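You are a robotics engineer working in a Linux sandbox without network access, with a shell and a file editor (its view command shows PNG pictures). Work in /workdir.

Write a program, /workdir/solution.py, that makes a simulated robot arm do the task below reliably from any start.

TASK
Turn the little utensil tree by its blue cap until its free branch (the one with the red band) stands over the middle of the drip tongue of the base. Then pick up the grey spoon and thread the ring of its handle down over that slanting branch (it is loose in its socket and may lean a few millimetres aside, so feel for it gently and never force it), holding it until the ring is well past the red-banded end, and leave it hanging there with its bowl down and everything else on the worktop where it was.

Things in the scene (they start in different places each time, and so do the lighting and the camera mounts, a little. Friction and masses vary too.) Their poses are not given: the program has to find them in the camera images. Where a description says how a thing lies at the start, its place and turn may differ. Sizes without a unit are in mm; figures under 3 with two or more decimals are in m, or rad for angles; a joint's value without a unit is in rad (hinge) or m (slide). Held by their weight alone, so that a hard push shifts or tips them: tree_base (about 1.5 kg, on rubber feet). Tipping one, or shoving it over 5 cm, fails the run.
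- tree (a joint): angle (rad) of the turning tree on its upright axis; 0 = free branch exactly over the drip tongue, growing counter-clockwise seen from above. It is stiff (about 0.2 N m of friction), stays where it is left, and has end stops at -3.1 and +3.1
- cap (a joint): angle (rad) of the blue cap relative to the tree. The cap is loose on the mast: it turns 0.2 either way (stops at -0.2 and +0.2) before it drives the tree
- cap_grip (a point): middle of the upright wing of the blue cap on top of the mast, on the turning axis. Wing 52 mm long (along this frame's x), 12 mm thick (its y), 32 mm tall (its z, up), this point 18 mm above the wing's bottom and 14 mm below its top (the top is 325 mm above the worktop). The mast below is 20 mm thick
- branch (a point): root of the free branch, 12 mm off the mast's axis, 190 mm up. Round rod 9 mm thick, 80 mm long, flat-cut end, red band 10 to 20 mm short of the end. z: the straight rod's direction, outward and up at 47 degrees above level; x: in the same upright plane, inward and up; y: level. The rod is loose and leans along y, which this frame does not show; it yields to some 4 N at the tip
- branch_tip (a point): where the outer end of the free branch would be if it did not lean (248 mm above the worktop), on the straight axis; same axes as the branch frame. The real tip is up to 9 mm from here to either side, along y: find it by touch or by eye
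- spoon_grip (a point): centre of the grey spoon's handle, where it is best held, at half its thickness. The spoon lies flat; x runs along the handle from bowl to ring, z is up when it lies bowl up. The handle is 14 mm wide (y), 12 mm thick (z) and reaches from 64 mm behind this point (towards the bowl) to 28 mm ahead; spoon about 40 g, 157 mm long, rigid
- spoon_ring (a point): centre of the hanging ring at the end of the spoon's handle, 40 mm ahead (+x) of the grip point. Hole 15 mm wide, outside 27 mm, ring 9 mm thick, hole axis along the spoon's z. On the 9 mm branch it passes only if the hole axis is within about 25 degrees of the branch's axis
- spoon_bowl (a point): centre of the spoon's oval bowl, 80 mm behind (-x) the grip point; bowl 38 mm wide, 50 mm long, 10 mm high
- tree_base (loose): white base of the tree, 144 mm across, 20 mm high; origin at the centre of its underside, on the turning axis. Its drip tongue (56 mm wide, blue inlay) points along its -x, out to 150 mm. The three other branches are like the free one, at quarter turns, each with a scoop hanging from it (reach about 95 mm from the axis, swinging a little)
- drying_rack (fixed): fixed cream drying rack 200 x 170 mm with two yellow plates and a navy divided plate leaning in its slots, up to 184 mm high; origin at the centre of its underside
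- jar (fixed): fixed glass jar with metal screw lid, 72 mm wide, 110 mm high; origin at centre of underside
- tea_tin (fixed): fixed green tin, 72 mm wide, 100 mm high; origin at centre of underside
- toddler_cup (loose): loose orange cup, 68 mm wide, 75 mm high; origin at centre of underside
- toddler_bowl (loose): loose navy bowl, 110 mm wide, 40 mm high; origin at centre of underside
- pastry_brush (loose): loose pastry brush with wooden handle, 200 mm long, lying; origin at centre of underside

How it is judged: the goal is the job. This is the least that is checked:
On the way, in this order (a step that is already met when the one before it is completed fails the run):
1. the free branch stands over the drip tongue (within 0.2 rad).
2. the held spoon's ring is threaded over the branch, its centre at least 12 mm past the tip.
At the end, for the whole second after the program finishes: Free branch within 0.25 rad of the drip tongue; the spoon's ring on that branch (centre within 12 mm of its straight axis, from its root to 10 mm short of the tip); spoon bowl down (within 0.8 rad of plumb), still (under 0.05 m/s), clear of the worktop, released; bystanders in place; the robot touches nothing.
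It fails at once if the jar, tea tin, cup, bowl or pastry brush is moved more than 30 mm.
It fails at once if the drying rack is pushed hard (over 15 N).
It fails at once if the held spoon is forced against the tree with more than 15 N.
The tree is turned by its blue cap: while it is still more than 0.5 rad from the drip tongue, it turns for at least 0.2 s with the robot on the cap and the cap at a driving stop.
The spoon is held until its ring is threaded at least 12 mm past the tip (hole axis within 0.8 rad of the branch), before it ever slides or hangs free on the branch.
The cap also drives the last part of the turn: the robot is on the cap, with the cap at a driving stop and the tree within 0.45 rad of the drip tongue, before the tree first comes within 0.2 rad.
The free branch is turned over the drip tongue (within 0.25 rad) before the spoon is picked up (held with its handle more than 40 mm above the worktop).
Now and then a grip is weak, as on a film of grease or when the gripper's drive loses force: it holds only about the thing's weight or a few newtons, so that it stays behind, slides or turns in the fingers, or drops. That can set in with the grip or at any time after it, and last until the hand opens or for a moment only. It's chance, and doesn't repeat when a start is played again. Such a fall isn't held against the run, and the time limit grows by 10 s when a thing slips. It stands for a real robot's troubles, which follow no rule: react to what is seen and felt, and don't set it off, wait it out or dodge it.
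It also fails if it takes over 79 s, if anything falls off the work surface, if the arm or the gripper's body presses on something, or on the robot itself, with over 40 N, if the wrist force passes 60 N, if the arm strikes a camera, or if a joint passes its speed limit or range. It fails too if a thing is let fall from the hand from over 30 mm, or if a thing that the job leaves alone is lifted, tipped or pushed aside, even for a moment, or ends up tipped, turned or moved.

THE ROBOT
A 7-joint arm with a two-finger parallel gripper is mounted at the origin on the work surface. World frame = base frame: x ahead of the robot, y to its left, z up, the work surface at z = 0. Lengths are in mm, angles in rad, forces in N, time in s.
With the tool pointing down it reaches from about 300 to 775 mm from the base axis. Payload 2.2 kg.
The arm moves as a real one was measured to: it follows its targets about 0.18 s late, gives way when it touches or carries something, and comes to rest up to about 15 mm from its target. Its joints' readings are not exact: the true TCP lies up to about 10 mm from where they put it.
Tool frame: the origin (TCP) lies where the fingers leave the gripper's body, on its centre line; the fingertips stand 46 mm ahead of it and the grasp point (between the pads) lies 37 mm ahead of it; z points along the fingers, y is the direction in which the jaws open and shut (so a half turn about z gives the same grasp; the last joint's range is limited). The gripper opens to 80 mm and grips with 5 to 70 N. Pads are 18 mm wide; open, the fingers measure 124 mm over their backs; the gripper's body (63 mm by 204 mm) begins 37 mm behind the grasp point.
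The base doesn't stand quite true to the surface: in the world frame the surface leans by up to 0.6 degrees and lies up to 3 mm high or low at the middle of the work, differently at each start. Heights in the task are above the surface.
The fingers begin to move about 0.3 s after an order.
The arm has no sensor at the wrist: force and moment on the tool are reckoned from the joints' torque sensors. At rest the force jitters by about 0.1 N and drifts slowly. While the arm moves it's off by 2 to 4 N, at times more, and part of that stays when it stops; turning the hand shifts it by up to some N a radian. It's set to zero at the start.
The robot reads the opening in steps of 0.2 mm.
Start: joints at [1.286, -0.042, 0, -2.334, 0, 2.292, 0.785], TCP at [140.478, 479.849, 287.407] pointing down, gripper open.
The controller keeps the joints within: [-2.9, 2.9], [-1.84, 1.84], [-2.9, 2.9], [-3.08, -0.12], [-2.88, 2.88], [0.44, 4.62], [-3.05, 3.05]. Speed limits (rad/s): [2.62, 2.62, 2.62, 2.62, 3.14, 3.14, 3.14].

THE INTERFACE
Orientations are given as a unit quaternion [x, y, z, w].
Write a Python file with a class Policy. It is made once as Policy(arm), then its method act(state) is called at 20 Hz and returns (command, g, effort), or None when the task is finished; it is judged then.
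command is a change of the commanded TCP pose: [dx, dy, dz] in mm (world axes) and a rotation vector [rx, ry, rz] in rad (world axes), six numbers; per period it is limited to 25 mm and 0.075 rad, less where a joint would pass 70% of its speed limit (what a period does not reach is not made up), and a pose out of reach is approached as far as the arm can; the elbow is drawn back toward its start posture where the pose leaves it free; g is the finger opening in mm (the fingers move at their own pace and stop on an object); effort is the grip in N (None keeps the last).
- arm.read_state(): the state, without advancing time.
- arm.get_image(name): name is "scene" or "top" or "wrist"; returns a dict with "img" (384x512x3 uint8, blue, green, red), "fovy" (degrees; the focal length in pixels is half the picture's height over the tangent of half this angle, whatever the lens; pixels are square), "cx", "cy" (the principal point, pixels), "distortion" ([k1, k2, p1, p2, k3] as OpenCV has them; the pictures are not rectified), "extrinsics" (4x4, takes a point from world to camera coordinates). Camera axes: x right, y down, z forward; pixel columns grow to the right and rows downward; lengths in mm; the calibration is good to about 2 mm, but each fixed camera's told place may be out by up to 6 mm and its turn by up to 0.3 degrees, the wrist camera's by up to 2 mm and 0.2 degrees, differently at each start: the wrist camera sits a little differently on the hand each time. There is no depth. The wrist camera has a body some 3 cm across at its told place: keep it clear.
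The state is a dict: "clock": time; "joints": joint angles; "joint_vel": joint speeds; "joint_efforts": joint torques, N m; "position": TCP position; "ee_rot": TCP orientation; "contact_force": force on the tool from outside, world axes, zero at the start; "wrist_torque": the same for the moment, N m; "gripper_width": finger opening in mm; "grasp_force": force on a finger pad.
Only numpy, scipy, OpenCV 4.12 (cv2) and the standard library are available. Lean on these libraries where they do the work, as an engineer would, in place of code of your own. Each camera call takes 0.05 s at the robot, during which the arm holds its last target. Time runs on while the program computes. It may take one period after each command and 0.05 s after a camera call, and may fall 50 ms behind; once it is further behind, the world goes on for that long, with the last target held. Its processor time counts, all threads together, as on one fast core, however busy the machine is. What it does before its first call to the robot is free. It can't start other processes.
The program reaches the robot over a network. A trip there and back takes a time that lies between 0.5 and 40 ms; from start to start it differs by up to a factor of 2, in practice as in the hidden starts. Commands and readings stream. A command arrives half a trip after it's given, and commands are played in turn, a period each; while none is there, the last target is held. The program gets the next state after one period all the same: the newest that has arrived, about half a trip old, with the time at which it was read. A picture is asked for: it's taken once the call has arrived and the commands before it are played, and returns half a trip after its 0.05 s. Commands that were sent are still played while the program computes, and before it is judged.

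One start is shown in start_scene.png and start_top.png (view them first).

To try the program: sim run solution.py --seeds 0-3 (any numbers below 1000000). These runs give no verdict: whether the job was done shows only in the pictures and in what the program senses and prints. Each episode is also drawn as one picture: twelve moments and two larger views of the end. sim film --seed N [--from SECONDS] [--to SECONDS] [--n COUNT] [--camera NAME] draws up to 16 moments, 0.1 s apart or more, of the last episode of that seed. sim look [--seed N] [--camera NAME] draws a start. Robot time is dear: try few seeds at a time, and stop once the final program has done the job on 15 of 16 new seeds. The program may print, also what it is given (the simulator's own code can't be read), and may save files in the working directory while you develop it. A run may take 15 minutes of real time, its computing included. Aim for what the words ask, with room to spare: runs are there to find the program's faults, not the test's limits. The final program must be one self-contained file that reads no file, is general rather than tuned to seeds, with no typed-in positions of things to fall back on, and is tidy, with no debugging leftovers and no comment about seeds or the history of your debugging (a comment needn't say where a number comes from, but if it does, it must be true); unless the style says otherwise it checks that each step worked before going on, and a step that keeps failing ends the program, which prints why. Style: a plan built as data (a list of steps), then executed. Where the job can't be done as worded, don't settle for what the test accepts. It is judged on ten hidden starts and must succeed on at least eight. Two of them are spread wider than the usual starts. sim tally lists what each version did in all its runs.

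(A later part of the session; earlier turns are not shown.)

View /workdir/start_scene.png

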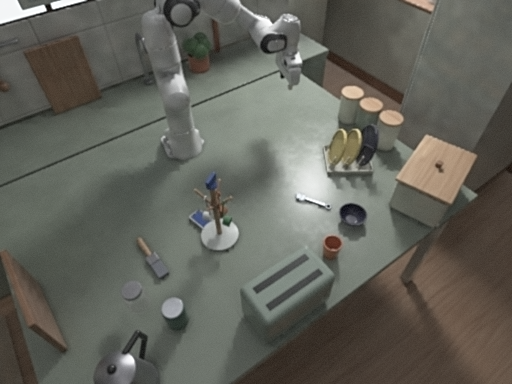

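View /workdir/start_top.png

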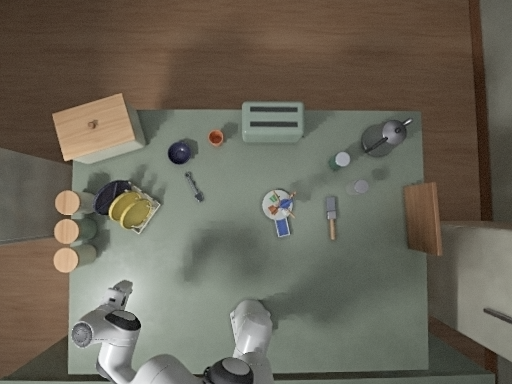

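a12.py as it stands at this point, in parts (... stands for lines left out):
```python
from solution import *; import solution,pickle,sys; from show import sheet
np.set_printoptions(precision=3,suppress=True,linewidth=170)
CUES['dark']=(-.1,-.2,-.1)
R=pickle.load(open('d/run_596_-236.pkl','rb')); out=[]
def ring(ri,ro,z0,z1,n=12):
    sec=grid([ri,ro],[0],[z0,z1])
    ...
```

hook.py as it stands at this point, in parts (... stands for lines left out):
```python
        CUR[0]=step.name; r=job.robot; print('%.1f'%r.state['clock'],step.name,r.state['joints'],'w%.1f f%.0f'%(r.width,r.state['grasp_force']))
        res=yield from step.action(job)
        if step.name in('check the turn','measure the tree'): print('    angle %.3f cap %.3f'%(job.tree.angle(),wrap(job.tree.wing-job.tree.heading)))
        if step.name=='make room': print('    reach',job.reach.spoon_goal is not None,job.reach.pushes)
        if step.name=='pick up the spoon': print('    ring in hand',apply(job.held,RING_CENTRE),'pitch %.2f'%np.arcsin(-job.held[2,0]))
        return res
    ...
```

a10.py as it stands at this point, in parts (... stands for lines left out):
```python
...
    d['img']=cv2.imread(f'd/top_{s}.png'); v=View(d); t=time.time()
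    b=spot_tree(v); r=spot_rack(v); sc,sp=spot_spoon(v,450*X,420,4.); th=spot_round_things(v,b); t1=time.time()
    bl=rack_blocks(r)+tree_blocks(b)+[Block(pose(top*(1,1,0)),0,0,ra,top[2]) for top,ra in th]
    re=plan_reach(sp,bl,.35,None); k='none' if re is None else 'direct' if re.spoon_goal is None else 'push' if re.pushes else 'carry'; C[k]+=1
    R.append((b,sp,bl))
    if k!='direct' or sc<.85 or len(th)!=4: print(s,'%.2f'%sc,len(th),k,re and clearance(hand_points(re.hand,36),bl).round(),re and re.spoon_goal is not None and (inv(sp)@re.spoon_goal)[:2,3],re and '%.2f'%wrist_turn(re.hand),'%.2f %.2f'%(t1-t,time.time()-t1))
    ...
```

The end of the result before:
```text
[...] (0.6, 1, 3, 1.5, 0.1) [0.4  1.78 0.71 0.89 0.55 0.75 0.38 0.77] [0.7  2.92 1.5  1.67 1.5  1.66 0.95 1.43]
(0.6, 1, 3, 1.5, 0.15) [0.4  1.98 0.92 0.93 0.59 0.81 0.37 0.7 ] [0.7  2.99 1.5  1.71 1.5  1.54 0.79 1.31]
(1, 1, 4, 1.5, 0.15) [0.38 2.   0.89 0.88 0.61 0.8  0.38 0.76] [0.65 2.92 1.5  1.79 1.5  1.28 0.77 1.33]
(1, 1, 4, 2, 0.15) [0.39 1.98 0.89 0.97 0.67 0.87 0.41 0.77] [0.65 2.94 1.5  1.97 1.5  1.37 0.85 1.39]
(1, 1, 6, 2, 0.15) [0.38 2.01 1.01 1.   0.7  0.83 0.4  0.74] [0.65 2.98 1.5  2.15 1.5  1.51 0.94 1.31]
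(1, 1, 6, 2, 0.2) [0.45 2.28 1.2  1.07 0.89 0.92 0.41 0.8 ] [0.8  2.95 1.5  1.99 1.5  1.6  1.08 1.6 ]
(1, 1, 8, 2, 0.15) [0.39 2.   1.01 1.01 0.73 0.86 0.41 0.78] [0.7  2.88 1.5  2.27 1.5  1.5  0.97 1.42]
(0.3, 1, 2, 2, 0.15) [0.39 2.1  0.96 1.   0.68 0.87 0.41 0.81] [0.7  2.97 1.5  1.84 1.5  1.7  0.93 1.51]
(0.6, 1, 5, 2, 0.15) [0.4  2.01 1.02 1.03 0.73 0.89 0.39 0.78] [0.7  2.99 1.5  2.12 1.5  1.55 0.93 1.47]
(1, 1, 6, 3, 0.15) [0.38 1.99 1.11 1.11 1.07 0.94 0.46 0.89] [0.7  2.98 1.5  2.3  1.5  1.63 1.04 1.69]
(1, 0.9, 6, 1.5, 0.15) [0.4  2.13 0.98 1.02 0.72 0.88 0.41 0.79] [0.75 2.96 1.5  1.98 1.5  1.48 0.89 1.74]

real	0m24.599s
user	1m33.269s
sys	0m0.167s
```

```bash
cd /workdir; python3 - <<'E'
s=open('solution.py').read()
def rep(a,b,n=1):
    global s
    assert s.count(a)>=1,a
    s=s.replace(a,b)
rep("FRICTION = np.array([0.6, 0.96, 0.6,","FRICTION = np.array([0.42, 0.96, 0.42,")
rep("FRICTION_RAMP = 0.0015 * np.array([1, 1, 1, 1, 4, 3, 4])        # joint error that calls for all of the friction","FRICTION_RAMP = np.array([3.5, 1.5, 3.5, 1.5, 6, 4.5, 6]) / 1000    # joint error that calls for all of the friction")
rep("LOOK_AHEAD = 0.1\n","LOOK_AHEAD = 0.1\n")
a=s.index("RING_SECTION ="); b=s.index("PLATE = ")
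s=s[:a]+'''HANDLE = rounded(grid([-56, 26], [-5, 5], [-4, 4]), 2)
BOWL = cylinder(1, -2, 4) * (25, 19, 1) - 80 * X
RING = ring(7.8, 13.65, [-3.7, 3.7])
SPOON = [*RING, HANDLE, BOWL]
# The spoon's sides mirror the worktop: only its upper faces look grey.
FACES = [*ring(8.1, 13.3, [4]), grid([-58, 28], [-6.3, 6.3], [5.5]), circle(1) * (24, 18, 1) + (-80, 0, 3)]

'''+s[b:]
rep('''def placed(T''','''def ring(inner, outer, heights):
    """The spoon's twelve-sided ring, in segments."""
    section = grid([inner, outer], [0], heights)
    return [np.vstack([apply(pose(RING_CENTRE, Z * (k + end) * np.pi / 6), section) for end in (0, 1)])
            for k in range(12)]


def placed(T''')
rep('''"white": (0.2, 0, 0.1)}''','''"white": (0.2, 0, 0.1),
        "dark": (-0.1, -0.2, -0.1)}''')
open('solution.py','w').write(s)
E
cat > a14.py <<'E'
from solution import *; import pickle,sys; from show import sheet
np.set_printoptions(precision=2,suppress=True,linewidth=170)
R=pickle.load(open('d/run_596_-236.pkl','rb')); out=[]
for n in (12,13,14,17):
    d=R['views'][n]; v=View(d['shot']); tip=d['tip']
    g=tip@pose(-62*Z)@turn(Y,-.5)
    rod=[apply(tip,ROD)]
    f=lambda T,_:[('dark',placed(T@pose(-RING_CENTRE),SPOON),rod)]
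    T,q=fit_pose(f,g,(4,4,6,.1,.2,.15),[v],(30,20,10,5,4)); L=inv(tip)@T
    print(L[:3,3],Rotation.from_matrix(L[:3,:3]).as_rotvec(),q,np.arccos(T[2,0]))
    im=v.bgr.copy()
    for TT,c in ((g,(0,0,255)),(T,(0,255,255))):
        m=v.draw(f(TT,0)[0][1])>127; im[m&~(cv2.erode(np.uint8(m),np.ones((3,3)))>0)]=c
    out.append(im)
for n in range(6,12):
    d=R['views'][n]; v=View(d['shot']); hand=v.camera@inv(d['mount']); g=hand@R['views'][6]['held']@pose(RING_CENTRE)
    hid=[apply(d['tip'],cylinder(4.5,-30 if n==11 else -10,0))] if n>9 else []
    f=lambda T,_:[('dark',placed(T@pose(-RING_CENTRE),SPOON[:-1]),hid),('grey',placed(T@pose(-RING_CENTRE),FACES[:-1]),hid)]
    T,q=fit_pose(f,g,(4,2,3,.03,.05,.03),[v],(20,10,5,4)); print(n,(inv(hand)@T)[:3,3],(inv(hand)@T)[2,0],q, None if n<9 else (inv(d['tip'])@T)[:3,3])
sheet(out,2,1.5)
E
python3 a14.py
```

View /workdir/m.png

```text
[ -0.89  -0.28 -68.4 ] [-0.04 -0.56  0.04] [0.89] 0.2530809711274341
[  0.47  -1.04 -65.31] [-0.03 -0.58  0.03] [0.86] 0.2364261666231079
[ -2.84  -1.61 -62.51] [-0.02 -0.61  0.03] [0.85] 0.202181296330219
[ -1.98  -1.81 -62.75] [-0.01 -0.6   0.03] [0.88] 0.208866937704873
6 [60.94  1.03 24.31] -0.31816753351334254 [0.93 0.88] None
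7 [60.97  1.01 24.35] -0.3134609808373551 [0.94 0.69] None
8 [60.98  1.   24.2 ] -0.3178527476089217 [0.93 0.75] None
9 [60.97  1.   24.42] -0.31492500430495973 [0.9  0.72] [ 0.67 -1.32 12.27]
10 [60.98  0.99 24.21] -0.32247159228128525 [0.89 0.63] [  0.88   0.93 -12.39]
11 [61.    1.02 24.03] -0.31860798923987976 [0.89 0.6 ] [  1.02  -0.58 -32.14]
```

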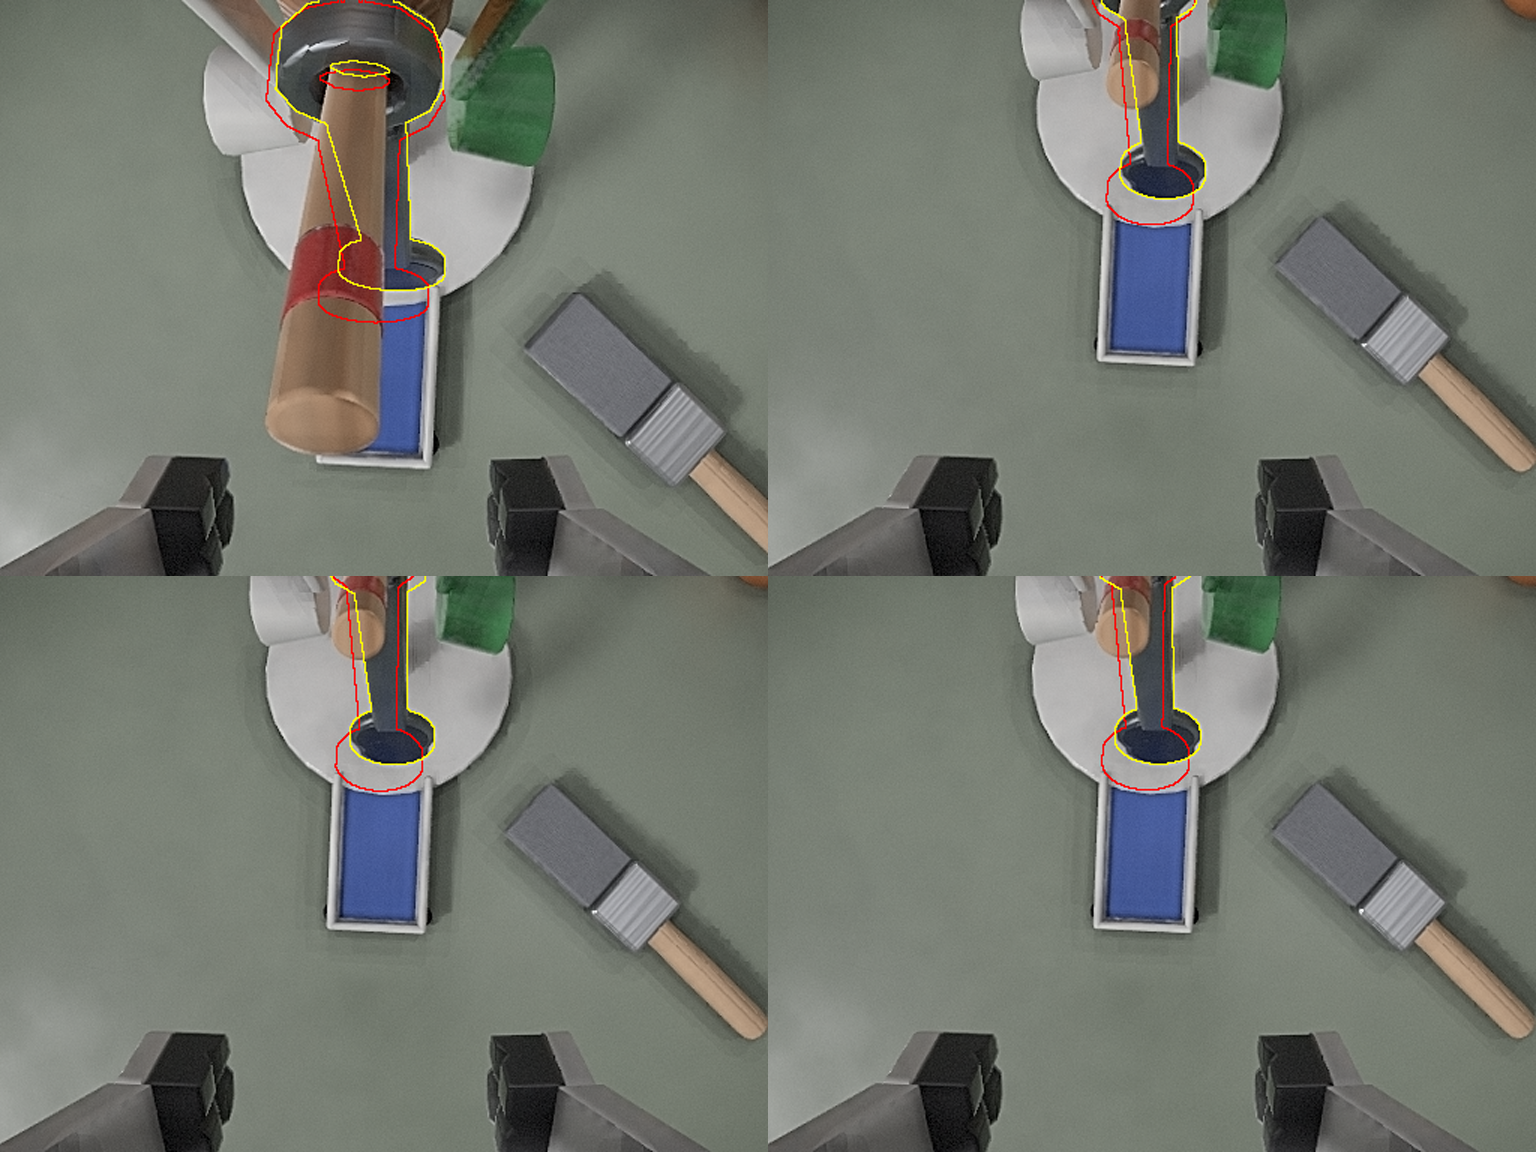

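```bash
cd /workdir; python3 - <<'E'
s=open('solution.py').read()
def rep(a,b):
    global s
    assert s.count(a)==1,(s.count(a),a)
    s=s.replace(a,b)
rep('''            if name == "grey":      # blue against green tells grey from the worktop, in shade as in glare
                self.cues[name] = 130 * np.log((soft[..., 0] + 8) / (soft[..., 1] + 8))
''','''            if name == "grey":      # blue against green tells grey from the worktop, in shade as in glare
                self.cues[name] = 130 * np.log((soft[..., 0] + 8) / (soft[..., 1] + 8))
            elif name == "spoon":   # grey, but neither blue nor white
                grey, light = self.cue("grey"), self.cue("white")
                grey = np.interp(grey - np.median(grey), [-5, 25, 35, 50], [-5, 25, 25, 0])
                self.cues[name] = np.float32(grey * np.interp(light / np.median(light), [1.1, 1.4], [1, 0.5]))
''')
rep('Plan(view, "grey", np.r_[centre[:2], 6]','Plan(view, "spoon", np.r_[centre[:2], 6]')
rep("    image = np.clip(plan.image, -5, 30)\n","")
rep("range(0, 360, 6)","range(0, 360, 8)")
rep("cv2.warpAffine(image, warp, image.shape)","cv2.warpAffine(plan.image, warp, plan.image.shape)")
rep('''class Setback(Exception):
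    """A step did not work.  It may name the step to go on from."""

    def __init__(self, reason, resume=None):
        super().__init__(reason)
        self.resume = resume
''','''def wrist_centre(hand):
    """Roughly where the sixth joint is with the hand at a pose."""
    above = apply(hand, -FLANGE_TO_TCP * Z)
    outward = np.cross(hand[:3, 2], np.cross(above * (1, 1, 0), hand[:3, 2]))
    return above - 88 * outward / norm(outward)


def can_reach(hand):
    return abs(wrist_turn(hand)) < 2.7 and 208 < norm(wrist_centre(hand) - 333 * Z) < 700


class Setback(Exception):
    """A step did not work."""
''')
rep('''        tick, rest = 0.0, np.mean(self.forces, axis=0)
''','''        tick = 0.0
''')
rep("if norm(self.forces[-1] - rest) > guard:","if norm(self.forces[-1] - self.forces[0]) > guard or norm(self.forces[-1]) > 25:")
rep("An unforeseen force above the guard is a setback.","A sudden force above the guard is a setback.")
rep('''        start, count = self.target, int(distance / speed / PERIOD) + 1
''','''        start, count = self.target, int(distance / speed / PERIOD) + 1
        rest = np.mean(self.forces, axis=0)
''')
rep('''            if (self.forces[0] - self.forces[-1]) @ direction > limit:''','''            sudden, gradual = (np.array([self.forces[0], rest]) - self.forces[-1]) @ direction
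            if sudden > limit or gradual > limit + 2.5:''')
rep('''        self.targets.extend([here] * 4)
''','''        self.targets.extend([here] * 4)
        self.forces.extend([self.forces[-1]] * 8)
''')
rep('''        self.width = state["gripper_width"]
''','''        self.width, self.squeeze = state["gripper_width"], state["grasp_force"]
''')
rep('''            if len(widths) == 4 and np.ptp(widths) < 0.3:
                break
''','''            if len(widths) == 4 and np.ptp(widths) < 0.3:
                break
        if self.squeeze < effort / 2:
            raise Setback("the fingers do not grip firmly")
''')
s=s[:s.index("# ---------------------------------------------------------------- room for the hand")]+'''# ---------------------------------------------------------------- room for the hand

Block = namedtuple("Block", "frame half_x half_y radius height")    # an upright prism with rounded corners
Reach = namedtuple("Reach", "purpose hand spoon_goal")              # purpose: "thread", "push" or "carry"

CLEARANCE, GRASP_OPENING = 12, 34
SAFE_HEIGHT = 400           # of the TCP: the fingers clear the cap
BODY = np.r_[grid([-32, 0, 32], np.linspace(-102, 102, 11), [0, -33, -66]),
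             rounded([(71, 6, -44)], 19),
             np.vstack([circle(48, 12) - z * Z for z in (80, 130, 180, 220)])]
FINGERS = np.r_[grid([-10, 10], [-29, 29], [46]), grid([-12, 12], [-39, 39], [15])]
WRIST = grid([-47, 0], [-55, 20, 90], [-40, 40])


def tree_blocks(base):
    """The branches and scoops, the cap, the tongue."""
    return [Block(base, 0, 0, 82, 255), Block(base, 0, 0, 28, 326), Block(base @ pose(-110 * X), 40, 28, 0, 14)]


def rack_blocks(rack):
    """The tray, then the leaning pegs and plates in three tiers."""
    return [Block(rack, 100, 85, 0, 20), Block(rack, 90, 70, 0, 45), Block(rack, 82, 80, 0, 85),
            Block(rack @ pose(-20 * X), 85, 80, 0, 184)]


def clearance(points, blocks):
    """The least distance of the points from the blocks."""
    gaps = []
    for block in blocks:
        x, y, z = ((points - block.frame[:3, 3]) @ block.frame[:3, :3]).T
        aside = np.hypot(np.maximum(abs(x) - block.half_x, 0), np.maximum(abs(y) - block.half_y, 0))
        gaps.append(np.maximum(aside - block.radius, z - block.height).min())
    return min(gaps)


def room(hand, blocks):
    """The clearance of the fingers, the gripper's body, the camera and the wrist, if the arm can go there."""
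    if not can_reach(hand):
        return -np.inf
    wrist = wrist_centre(hand)
    return clearance(np.r_[apply(hand, np.r_[BODY, FINGERS]), apply(pose(wrist, Z * bearing(wrist)), WRIST)], blocks)


def pads_at(spoon, along, pitch, yaw=0.0, aside=0.0):
    """The hand with its pads at the spoon's handle and its fingertips as low as the spoon's underside."""
    rise = 9 * (np.cos(pitch) + abs(np.sin(pitch))) - 6
    return spoon @ hand_at((along, aside, rise), yaw, pitch) @ pose(-GRASP_DEPTH * Z)


def steepest_tilt(tree):
    """How far the hand can tilt in front of the branch before the elbow is folded to its limit."""
    return np.clip((np.hypot(tree.x, tree.y) - 410) / 230, 0.05, 0.6)


def threading_grasp(spoon, blocks, tree):
    """The roomiest grasp to thread from, and its room.

    It is near the spoon's balance point, and leans towards the ring so that the hand tilts less at the branch.
    """
    pitch = np.clip(BRANCH_TILT - steepest_tilt(tree) - 0.1, 0.35, 0.5)
    grasps = [pads_at(spoon, -22, pitch - less) for less in (0, 0.07)]
    return max(((min(room(hand, blocks), 2 * CLEARANCE), hand) for hand in grasps), key=lambda pair: pair[0])


def ways_into_the_open(spoon, blocks, tree):
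    """Short pushes and carries after which there is room to grasp the spoon, with their costs."""
    points = np.vstack(SPOON)[::5]
    least_gap = min(clearance(apply(spoon, points), blocks), 6)
    for x, y in grid([0, -50, -100, -150], [0, 50, -50, 80, -80, 120, -120]):
        way = [spoon @ pose(share * np.r_[x, y, 0]) for share in (0.3, 0.6, 1)]
        if (threading_grasp(way[-1], blocks, tree)[0] < CLEARANCE + 6 or norm(way[-1][:2, 3]) < 370
                or min(clearance(apply(place, points), blocks) for place in way) < least_gap):
            continue
        side = np.sign(y)
        if x == 0 and y != 0:       # the hand turned across, so that its narrow side is towards the obstacle
            for flip in (1, -1):
                yield abs(y), Reach("push", pads_at(spoon, -22, 0.45 * flip, side * flip * np.pi / 2, -23 * side), way[-1])
        for along, lean in grid([-25, -42], [0, -0.4]):
            yield np.hypot(x, y) + 60, Reach("carry", pads_at(spoon, along, lean), way[-1])


def ways_back(spoon, place):
    """Grasps by which a fallen spoon might be carried to a place, with their costs."""
    for along, lean, yaw in grid([-25, -42, -5, 12], [0, -0.3, 0.3, -0.6, 0.6], [0, np.pi]):
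        yield abs(along + 28) + 60 * abs(lean) + yaw, Reach("carry", pads_at(spoon, along, lean, yaw), place)


def choose_way(ways, spoon, blocks):
    """The cheapest way with room to spare at both its ends, or else the roomiest that has any."""
    rated = [(min(room(way.hand, blocks), room(way.spoon_goal @ inv(spoon) @ way.hand, blocks), CLEARANCE), -cost, way)
             for cost, way in ways]
    gap, _, way = max(rated, key=lambda rating: rating[:2], default=(0, 0, None))
    return way if gap > 0 else None


# ---------------------------------------------------------------- the steps

class Job:
    """What is known of the scene, and the steps of the job.  A step may return the name of the next."""

    def __init__(self, robot):
        self.robot = robot
        self.home = robot.hand
        self.rough_base = self.tree = None
        self.bystanders = []        # as blocks
        self.spoon = None           # its pose where it lies
        self.spoon_from_top = None  # the same as the top camera saw it, until the wrist camera has
        self.free_place = None      # a pose from which it has been picked up
        self.reach = None           # how the hand is to get at it
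        self.held = None            # its pose in the hand
        self.tip = None             # the pose of the free branch's real tip, while the hand is near it

    def base(self):
        return self.tree.frame(self.tree.tongue)

    def raised(self, height=SAFE_HEIGHT):
        target = self.robot.target
        return pose(Z * max(height - target[2, 3], 0)) @ target

    def corner(self, near, far):
        """A waypoint between a pose in front of the tree and one elsewhere, that keeps the hand off the tree."""
        a, b = apply(inv(self.base()), [near[:3, 3], far[:3, 3]])
        shift = self.base()[:3, :3] @ (0, np.clip(b[1], -230, 230) - a[1], 0)
        return pose(shift * (1, 1, 0)) @ near

    # Turning the tree

    def survey(self):
        yield from self.robot.wait(PERIOD)
        view = self.robot.look("top")
        self.rough_base, rack = spot_tree(view), spot_rack(view)
        if self.rough_base is None or rack is None:
            raise Setback("the top camera does not show the tree and the rack")
        self.spoon = self.spoon_from_top = self.spoon_seen_from_top(view)
        self.bystanders = rack_blocks(rack) + [Block(pose(top * (1, 1, 0)), 0, 0, radius, top[2])
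                                               for top, radius in spot_round_things(view, self.rough_base)]

    def measure_tree(self):
        """Look down on the tree from two sides, which also shows up the wrist camera's own error."""
        robot, views = self.robot, []
        above = self.rough_base[:3, 3] + (SAFE_HEIGHT + 5) * Z
        robot.opening = 80
        for yaw in bearing(self.rough_base[:3, 0]) + np.array([0.3, np.pi / 2]):
            goal = hand_at(above, yaw)
            halfway = moved(robot.target, twist(robot.target, goal) / 2)
            halfway[2, 3] = max(halfway[2, 3], above[2] - 10)
            yield from robot.move(halfway, goal)
            yield from robot.settle(3)
            views.append(robot.look())
        guess = guess_tree(views, self.rough_base)
        if guess is None:
            raise Setback("the wrist camera does not show the cap and the red band")
        self.tree, quality = fit_tree(guess, Tree(10, 10, 6, 0.015, 0.015, 0.15, 0.2, 0.3, 0.08, 1.2, 1.2), views)
        if min(quality[[0, 1, 3]]) < 0.5 or abs(wrap(self.tree.wing - self.tree.heading)) > CAP_PLAY + 0.1:
            raise Setback("the tree's outline does not fit the pictures")

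    def turn_tree(self):
        robot, tree = self.robot, self.tree
        if abs(tree.angle()) < 0.06:
            return
        sweep = wrap(tree.heading - tree.wing) - tree.angle() - np.sign(tree.angle()) * (CAP_PLAY + 0.015)
        grasps = [tree.frame(tree.wing) @ hand_at((CAP_HEIGHT + GRASP_DEPTH) * Z, yaw) for yaw in (0, np.pi)]
        grasp = min(grasps, key=lambda hand: abs(wrist_turn(hand) - sweep / 2))
        robot.opening = 40
        yield from robot.move(grasp @ pose(-45 * Z))
        yield from robot.move(grasp, speed=120)
        yield from robot.settle(1, 0.8)
        yield from robot.grip(40)
        robot.watch = self.watch_cap
        yield from robot.move(grasp @ turn(Z, -sweep), spin=1.0)
        yield from robot.wait(0.3)
        yield from robot.release(40)
        self.tree = tree._replace(heading=tree.tongue, wing=tree.wing + sweep)

    def watch_cap(self):
        if abs(self.robot.width - WING_THICKNESS) > 4:
            raise Setback("the fingers do not hold the cap")

    def leave_cap(self):
        yield from self.robot.release(70)
        yield from self.robot.move(self.raised(), speed=200)

    def check_turn(self):
        self.robot.opening = 80
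        yield from self.robot.move(self.raised(), speed=200)
        yield from self.robot.settle(3)
        spread = Tree(4, 4, 2, 0.002, 0.002, 0.003, 0.15, 0.2, 0.01, 0.05, 0.05)
        self.tree, quality = fit_tree(self.tree, spread, [self.robot.look()])
        if min(quality[:2]) < 0.5 or abs(self.tree.angle()) > 0.08:
            raise Setback("the free branch is not over the middle of the tongue")

    # Getting hold of the spoon

    @staticmethod
    def spoon_seen_from_top(view):
        score, spoon = spot_spoon(view, 450 * X, 420, 4.0)
        if score < 0.55:
            raise Setback("the top camera does not show the spoon")
        return spoon

    def search_from_top(self):
        yield from self.robot.move(self.raised(), pose(Z * (SAFE_HEIGHT - self.home[2, 3])) @ self.home)
        self.spoon = self.spoon_seen_from_top(self.robot.look("top"))

    def lies_on_tree(self):
        points = apply(self.spoon, np.vstack(SPOON)) * (1, 1, 0)
        return clearance(points, [Block(self.base(), 0, 0, 72, 20), tree_blocks(self.base())[2]]) < 0.5

    def fit_lying_spoon(self, view, turn_spread, reaches):
        tilt = 0.08 if self.lies_on_tree() else 0.005
        spoon, quality = fit_pose(lambda T, _: [("spoon", placed(T, FACES), [])], self.spoon,
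                                  (5, 5, 5 + 50 * tilt, 0.005, tilt, turn_spread), [view], reaches)
        return spoon, quality[0]

    def find_spoon(self):
        robot = self.robot
        middle = apply(self.spoon, SPOON_MIDDLE)
        local = apply(inv(self.base()), middle)
        above = apply(self.base(), (-160, local[1], 0)) if norm(local[:2]) < 160 and local[0] < -60 else middle
        above = above[:2] * max(1, 340 / norm(above[:2]))
        robot.opening = 80
        yield from robot.move(self.raised(), hand_at(np.r_[above, SAFE_HEIGHT], bearing(above), -0.1))
        yield from robot.settle(4)
        view = robot.look()
        score, self.spoon = spot_spoon(view, middle, 60 if self.free_place is None else 200, 3.0)
        self.spoon, quality = self.fit_lying_spoon(view, 0.08, (8, 5, 3))
        if score < 0.6 or quality < 0.5:
            raise Setback("the wrist camera does not show the spoon")
        if self.spoon_from_top is not None:     # the top camera's error is much the same for the things nearby
            error = pose(apply(self.spoon, SPOON_MIDDLE) - apply(self.spoon_from_top, SPOON_MIDDLE))
            self.bystanders = [block._replace(frame=error @ block.frame) for block in self.bystanders]
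            self.spoon_from_top = None

    def make_room(self):
        """Move the spoon into the open if the hand has no room to take it as threading needs."""
        robot = self.robot
        blocks = self.bystanders + tree_blocks(self.base())
        gap, hand = threading_grasp(self.spoon, blocks, self.tree)
        if gap > CLEARANCE and not self.lies_on_tree():
            self.reach = Reach("thread", hand, None)
            return
        ways = [] if self.lies_on_tree() else list(ways_into_the_open(self.spoon, blocks, self.tree))
        if self.free_place is not None:
            ways += ways_back(self.spoon, self.free_place)
        self.reach = choose_way(ways, self.spoon, blocks[:-1] if self.lies_on_tree() else blocks)
        if self.reach is None:
            raise Setback("there is no room for the hand beside the spoon")
        if self.reach.purpose == "push":
            shift = (self.reach.spoon_goal[:3, 3] - self.spoon[:3, 3]) * (1, 1, 0)
            yield from self.lower_to_spoon()
            yield from robot.move(pose(1.5 * Z + shift * (1 + 6 / norm(shift))) @ robot.target, speed=80)
            yield from robot.move(pose(25 * Z - 10 * shift / norm(shift)) @ robot.target, speed=150)
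            self.spoon = self.reach.spoon_goal
        else:
            yield from self.take_spoon()
            yield from robot.move(pose(30 * Z) @ robot.target, speed=120)
            yield from self.lay_down(self.reach.spoon_goal, 25)
        return "find the spoon"

    def lower_to_spoon(self):
        """Take a closer look, touch down beside the spoon as the reach says, and lift just clear again."""
        robot, hand = self.robot, self.reach.hand
        robot.opening = GRASP_OPENING
        yield from robot.move(pose(Z * (SAFE_HEIGHT - 15 - hand[2, 3])) @ hand, pose(50 * Z) @ hand)
        yield from robot.settle(3)
        spoon, quality = self.fit_lying_spoon(robot.look(), 0.02, (20, 12, 6, 4))
        if quality > 0.45:
            hand, self.spoon = spoon @ inv(self.spoon) @ hand, spoon
        yield from robot.move(pose(9 * Z) @ hand, speed=120, guard=7)
        yield from robot.wait(0.25)
        touched = yield from robot.feel(-Z, 20, 22, 2.5)
        if not self.lies_on_tree() and (not touched or robot.hand[2, 3] > hand[2, 3] + 7):
            raise Setback("the fingertips do not come down on the worktop")
        yield from robot.move(pose(1.5 * Z) @ robot.target)

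    def take_spoon(self):
        robot = self.robot
        yield from self.lower_to_spoon()
        yield from robot.grip(45)
        self.watch_spoon()
        robot.watch = self.watch_spoon
        in_hand = inv(robot.hand) @ self.spoon
        self.held = pose(-in_hand[1, 3] * Y) @ in_hand

    def watch_spoon(self):
        if abs(self.robot.width - HANDLE_WIDTH) > 4:
            raise Setback("the fingers do not hold the spoon")

    def lay_down(self, place, height):
        """Carry the spoon to a height above a place, lower it until it rests there, and let go."""
        robot = self.robot
        above = pose(height * Z) @ place @ inv(self.held)
        level = pose(Z * max(robot.target[2, 3] - above[2, 3], 0)) @ above
        from_front = norm((robot.target - self.base())[:2, 3]) < 230 < 100 + norm((level - robot.target)[:2, 3])
        yield from robot.move(*[self.corner(robot.target, level)] * bool(from_front), level, above, speed=280)
        yield from robot.wait(0.3)
        if height > 30:     # a spoon that hangs askew can swivel level in a light grip
            yield from robot.feel(-Z, height - 15, 50, 2.5)
            robot.effort = 8
            yield from robot.wait(0.3)
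        yield from robot.feel(-Z, robot.target[2, 3] - above[2, 3] + height + 12, 28, 3)
        yield from robot.release(GRASP_OPENING)
        self.spoon, self.held = place, None

    def fit_held_spoon(self, view, reaches, hiding=()):
        """The spoon's pose in the hand, and whether its outline was found."""
        hand = self.robot.hand_in(view)

        def parts(ring_pose, _):
            spoon = hand @ ring_pose @ pose(-RING_CENTRE)
            return [("dark", placed(spoon, SPOON[:-1]), hiding), ("grey", placed(spoon, FACES[:-1]), hiding)]

        found, quality = fit_pose(parts, self.held @ pose(RING_CENTRE), (4, 2, 3, 0.03, 0.06, 0.03), [view], reaches)
        return found @ pose(-RING_CENTRE), max(quality) > 0.6

    def has_slipped(self, view, hiding=()):
        held, seen = self.fit_held_spoon(view, (12, 6, 4), hiding)
        return not seen or norm(apply(held, RING_CENTRE) - apply(self.held, RING_CENTRE)) > 1.2

    def look_with_spoon(self):
        view = self.robot.look()
        if self.has_slipped(view):
            raise Setback("the spoon has slipped in the fingers")
        return view

    def pick_spoon(self):
        robot = self.robot
        yield from self.take_spoon()
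        self.free_place = self.spoon
        yield from robot.move(pose(55 * Z) @ robot.target, speed=150)
        yield from robot.wait(0.2)
        held, seen = self.fit_held_spoon(robot.look(), (30, 20, 10, 5, 4))
        if not seen or norm(apply(held, RING_CENTRE) - apply(self.held, RING_CENTRE)) > 8:
            raise Setback("the spoon does not sit in the fingers as it was gripped")
        self.held = held
        robot.focus = apply(held, RING_CENTRE)

    # Hanging it up

    def aligned_tilt(self):
        """The hand's tilt with the ring square to the branch."""
        return BRANCH_TILT - np.arcsin(-self.held[2, 0])

    def ring_at(self, tip, depth, aside=0.0, over=0.0, tilt=None):
        """The hand that holds the ring's centre a depth past a tip, or beside and over that place."""
        if tilt is None:
            tilt = np.clip(steepest_tilt(self.tree), self.aligned_tilt() - 0.22, self.aligned_tilt())
        ring_pose = tip @ pose((over, aside, -depth), Y * (self.aligned_tilt() - tilt))
        return ring_pose @ pose(-RING_CENTRE) @ inv(self.held)

    def ring_from_tip(self):
        return apply(inv(self.tip) @ self.robot.hand @ self.held, RING_CENTRE)

    def carry_spoon(self):
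        robot = self.robot
        goal = self.ring_at(self.tree.tip(), -32, 26, 8)
        corner = pose(10 * Z) @ self.corner(goal, robot.target)
        yield from robot.move(self.raised(corner[2, 3]), corner, goal, speed=320)
        self.tip = self.tree.tip()

    def fit_branch(self, views, reaches):
        def parts(tip, view):
            spoon = placed(self.robot.hand_in(view) @ self.held, SPOON[:-1])
            return [("wood", [apply(tip, ROD)], spoon), ("red", [apply(tip, BAND)], spoon)]

        return fit_pose(parts, self.tip, (5, 5, 5, 0.03, 0.02, 0.001), views, reaches)

    def measure_branch(self):
        """Hold the ring to either side of the tip, so that the camera sees past it, and triangulate."""
        robot = self.robot
        yield from robot.settle(3)
        views = [self.look_with_spoon()]
        band = apply(self.tip, -15 * Z) - views[0].camera[:3, 3]
        shifts = [norm(band) * views[0].ray(blob.mean(0)) - band for blob in views[0].blobs(RED, 150)[:3]]
        shifts = [shift for shift in shifts if norm(shift) < 22]
        if not shifts:
            raise Setback("the wrist camera does not show the red band")
        self.tip = pose(shifts[0]) @ self.tip
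        self.tip, _ = self.fit_branch(views, (16, 10, 5))
        yield from robot.move(self.ring_at(self.tip, -20, -22, 5), speed=120)
        yield from robot.settle(2)
        views.append(self.look_with_spoon())
        self.tip, quality = self.fit_branch(views, (16, 10, 5, 4))
        if quality[0] < 0.5 or quality[1] < 0.25:
            raise Setback("the branch's outline does not fit the pictures")

    def thread_ring(self):
        robot = self.robot
        yield from robot.move(self.ring_at(self.tip, -13), speed=80)
        yield from robot.settle(1, 1.0)
        self.look_with_spoon()
        if (yield from robot.feel(-self.tip[:3, 2], 29, 16, 2.5)):
            raise Setback("the ring catches on the tip")
        view = robot.look()
        end = cylinder(4.5, -10, 0)
        tip, quality = fit_pose(lambda T, _: [("wood", [apply(T, end)], [])], self.tip,
                                (2, 2, 1, 0.005, 0.005, 0.001), [view], (20, 10, 5))
        if self.has_slipped(view, [apply(tip, cylinder(5, -16, 0))]):
            self.held, seen = self.fit_held_spoon(view, (40, 30, 20, 10, 5, 4), [apply(tip, cylinder(5, -16, 0))])
            if not seen:
                raise Setback("the spoon has slipped in the fingers")
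        self.tip = tip
        offset = self.ring_from_tip()
        if quality[0] < 0.4 or norm(offset[:2]) > 4.5 or offset[2] > -5:
            raise Setback("the branch has not come through the ring")

    def slide_ring(self):
        """Take the ring on down past the band, as far as the camera stays clear of the cap."""
        robot = self.robot
        tilt = np.clip(0.45, self.aligned_tilt(), self.aligned_tilt() + 0.2)
        goals = [self.ring_at(self.tip, depth, tilt=tilt) for depth in range(26, 39, 2)]
        clear = [hand for hand in goals if norm((hand @ robot.mount)[:2, 3] - self.tree[:2]) > 54] or goals[:1]
        yield from robot.move(clear[-1], speed=22, spin=0.25, guard=5)
        yield from robot.wait(0.25)
        robot.look()
        if self.ring_from_tip()[2] > -22:
            raise Setback("the ring is not past the red band")

    def let_go(self):
        robot = self.robot
        yield from robot.release(50)
        yield from robot.wait(0.3)
        self.held = None

    def check_hanging(self):
        """Draw back, and watch the spoon until it hangs still."""
        robot, tip = self.robot, self.tip
        yield from robot.move(pose(55 * tip[:3, 2]) @ robot.target, speed=110)
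        self.tip = None
        spoon, bowls = tip @ pose(-65 * Z, -0.58 * Y) @ pose(-RING_CENTRE), []
        for _ in range(12):
            yield from robot.wait(0.3)
            found, quality = fit_pose(lambda T, _: [("dark", placed(T, SPOON), [apply(tip, ROD)])], spoon,
                                      (4, 4, 6, 0.1, 0.2, 0.15), [robot.look()], (30, 20, 10, 5, 4))
            bowls.append(apply(found, -80 * X) if quality[0] > 0.5 else None)
            last = bowls[-3:]
            if len(last) == 3 and all(bowl is None for bowl in last):
                break
            if len(last) == 3 and all(bowl is not None for bowl in last) and np.ptp(last, axis=0).max() < 2.5:
                return
        self.spoon = self.base() @ pose(-100 * X)
        raise Setback("the spoon is not seen hanging still")

    def recover_spoon(self):
        """After a setback with the spoon: try again if it is still held as it was, or else grasp it afresh."""
        robot = self.robot
        robot.watch = None
        robot.give_way()
        if self.held is None:
            yield from robot.release(GRASP_OPENING + 6)
            return "find the spoon"
        if self.tip is not None and self.ring_from_tip()[2] < -20:
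            return "let go"
        if abs(robot.width - HANDLE_WIDTH) > 4:
            self.spoon, self.held = robot.hand @ self.held, None
            yield from robot.release(50)
            return "find the spoon" if self.tip is None else "check that it hangs"
        robot.watch = self.watch_spoon
        if self.tip is not None:
            distance = max(25 - self.ring_from_tip()[2], 1)
            yield from robot.move(pose(distance * self.tip[:3, 2]) @ robot.target, speed=50)
            if not self.has_slipped(robot.look()):
                yield from robot.move(self.ring_at(self.tip, -32, 26, 8), speed=120)
                return "measure the branch"
            self.tip = None
        height = robot.target[2, 3] - (self.free_place @ inv(self.held))[2, 3]
        yield from self.lay_down(self.free_place, np.clip(height, 15, 95))
        return "find the spoon"


# Each step checks its own result.  After a setback its remedy is run, and the plan goes on from the step
# that the remedy returns, or else from the one named here.  A step may fail, or send the plan back, so many times.
Step = namedtuple("Step", "name action remedy resume tries")
PLAN = [
    Step("survey the worktop", Job.survey, None, "survey the worktop", 3),
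    Step("measure the tree", Job.measure_tree, None, "measure the tree", 3),
    Step("turn the tree", Job.turn_tree, Job.leave_cap, "measure the tree", 4),
    Step("check the turn", Job.check_turn, None, "measure the tree", 3),
    Step("find the spoon", Job.find_spoon, Job.search_from_top, "find the spoon", 3),
    Step("make room", Job.make_room, Job.recover_spoon, "find the spoon", 6),
    Step("pick up the spoon", Job.pick_spoon, Job.recover_spoon, "find the spoon", 4),
    Step("carry it to the tree", Job.carry_spoon, Job.recover_spoon, "find the spoon", 4),
    Step("measure the branch", Job.measure_branch, Job.recover_spoon, "find the spoon", 4),
    Step("thread the ring", Job.thread_ring, Job.recover_spoon, "find the spoon", 4),
    Step("slide it past the band", Job.slide_ring, Job.recover_spoon, "find the spoon", 4),
    Step("let go", Job.let_go, None, "let go", 2),
    Step("check that it hangs", Job.check_hanging, None, "find the spoon", 3),
]


class Policy:
    def __init__(self, arm):
        self.robot = Robot(arm)
        self.job = Job(self.robot)
        self.commands = self.execute(PLAN)

    def execute(self, plan):
        names = [step.name for step in plan]
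        failures, index, mending = Counter(), 0, False
        while index < len(plan):
            step = plan[index]
            try:
                resume = yield from (step.remedy if mending else step.action)(self.job)
                if mending:
                    resume, mending = resume or step.resume, False
                elif resume:
                    failures[step.name] += 1
            except Setback as setback:
                print(f"{self.robot.state['clock']:.1f} s, {step.name}: {setback}")
                failures[step.name] += 1
                mending = step.remedy is not None
                resume = step.name if mending else step.resume
            if failures[step.name] >= step.tries:
                print(f"Stopping: '{step.name}' has not worked in {step.tries} tries.")
                return
            index = names.index(resume) if resume else index + 1
        print("The spoon hangs on the free branch.")

    def act(self, state):
        self.robot.sense(state)
        command = next(self.commands, None)
        return None if command is None else (command, self.robot.opening, self.robot.effort)
'''
open('solution.py','w').write(s)
h=open('hook.py').read()
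h=h.replace("job.reach.spoon_goal is not None,job.reach.pushes","job.reach.purpose").replace("        return res\n","        if step.name in('thread the ring','slide it past the band'): print('    ring from tip',job.ring_from_tip(),'cam r %.0f'%norm((r.hand@r.mount)[:2,3]-job.tree[:2]))\n        return res\n")
open('hook.py','w').write(h)
a=open('a10.py').read()
i=a.index("    re=plan_reach"); j=a.index("    im=cv2")
a=a[:i]+'''    tr=Tree(b[0,3],b[1,3],311,0,0,*[bearing(b[:3,0])]*3,0,0,0); gap,h=threading_grasp(sp,bl,tr)
    re=Reach('thread',h,None) if gap>12 else choose_way(ways_into_the_open(sp,bl,tr),sp,bl); k=re and re.purpose; C[k]+=1
    R.append((b,sp,bl,re,tr))
    if k!='thread' or sc<.82 or len(th)!=4: print(s,'%.2f'%sc,len(th),k,round(gap),re and room(re.hand,bl).round(),re and re.spoon_goal is not None and (inv(sp)@re.spoon_goal)[:2,3],re and '%.2f'%wrist_turn(re.hand),'%.2f %.2f'%(t1-t,time.time()-t1))
'''+a[j:].replace('out[:60]','out[40:]')
open('a10.py','w').write(a)
E
OMP_NUM_THREADS=1 python3 a10.py
```

View /workdir/m.png

```text
5 0.90 4 push -30 36.0 [ 0. 50.] -0.42 0.54 0.05
6 0.89 4 push 0 14.0 [  0. -50.] 0.02 0.53 0.04
7 0.87 4 push 4 36.0 [  0. -50.] -0.12 0.53 0.05
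8 0.90 4 carry 7 27.0 [ 0. 50.] 1.66 0.53 0.06
9 0.90 4 carry 9 14.0 [-50.   0.] 0.90 0.54 0.05
11 0.85 4 carry 10 26.0 [  0. -50.] 1.29 0.54 0.07
12 0.90 4 push 0 13.0 [ -0. -80.] 0.25 0.54 0.04
16 0.90 4 push 0 48.0 [  0. -50.] -0.17 0.61 0.05
18 0.90 4 push 0 7.0 [   0. -120.] -0.32 0.63 0.04
21 0.82 4 push 0 19.0 [  0. -50.] 0.06 0.55 0.05
22 0.90 4 push 9 31.0 [  0. -50.] 2.30 0.56 0.06
24 0.86 4 push 0 30.0 [  0. -80.] -0.39 0.55 0.05
28 0.90 4 carry 7 17.0 [-50. -50.] 1.57 0.55 0.03
32 0.85 4 None -22 None None None 0.54 0.04
33 0.77 4 thread 23 23.0 False 1.36 0.54 0.00
35 0.88 4 push 10 53.0 [ 0. 50.] -0.83 0.53 0.04
36 0.86 4 push -1 47.0 [ -0. -50.] -0.02 0.53 0.04
37 0.90 4 push -43 17.0 [ 0. 80.] -0.62 0.55 0.05
41 0.85 4 push 0 31.0 [  0. -80.] 2.40 0.55 0.05
49 0.87 4 carry 11 24.0 [-50.   0.] 0.72 0.54 0.05
51 0.87 4 carry 12 41.0 [-50.   0.] 0.45 0.55 0.06
53 0.89 4 push 9 39.0 [  0. -50.] -0.05 0.55 0.06
56 0.86 4 push 8 47.0 [ -0. -50.] 0.27 0.54 0.06
57 0.88 4 push 2 49.0 [  0. -50.] -0.08 0.55 0.05
60 0.84 4 push 2 42.0 [  0. -50.] 2.42 0.55 0.07
63 0.84 4 None -63 None None None 0.58 0.02
67 0.91 4 push 0 13.0 [  0. -80.] 0.06 0.55 0.04
68 0.79 4 thread 14 14.0 False 1.69 0.54 0.00
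70 0.78 4 push 0 23.0 [  0. -80.] 0.41 0.54 0.05
74 0.87 4 push 0 24.0 [  0. -50.] -0.12 0.54 0.08
76 0.87 4 push 0 19.0 [ -0. -50.] 0.07 0.57 0.05
80 0.72 4 carry -2 18.0 [-50.   0.] 0.44 0.61 0.06
82 0.88 4 carry -36 26.0 [-50.  50.] 1.31 0.58 0.06
83 0.77 4 push 0 25.0 [  0. -50.] -0.37 0.59 0.06
84 0.83 4 push 10 40.0 [  0. -50.] -0.16 0.63 0.05
89 0.87 4 carry 7 3.0 [-150.  -50.] 1.25 0.61 0.02
90 0.83 4 push 0 35.0 [ -0. -50.] 0.27 0.59 0.05
91 0.88 4 push -40 26.0 [ 0. 80.] -0.30 0.61 0.06
94 0.88 4 push 0 22.0 [  0. -50.] -0.25 0.61 0.05
95 0.86 4 carry -6 25.0 [-50.   0.] 1.74 0.64 0.04
Counter({'thread': 62, 'push': 26, 'carry': 10, None: 2})
```

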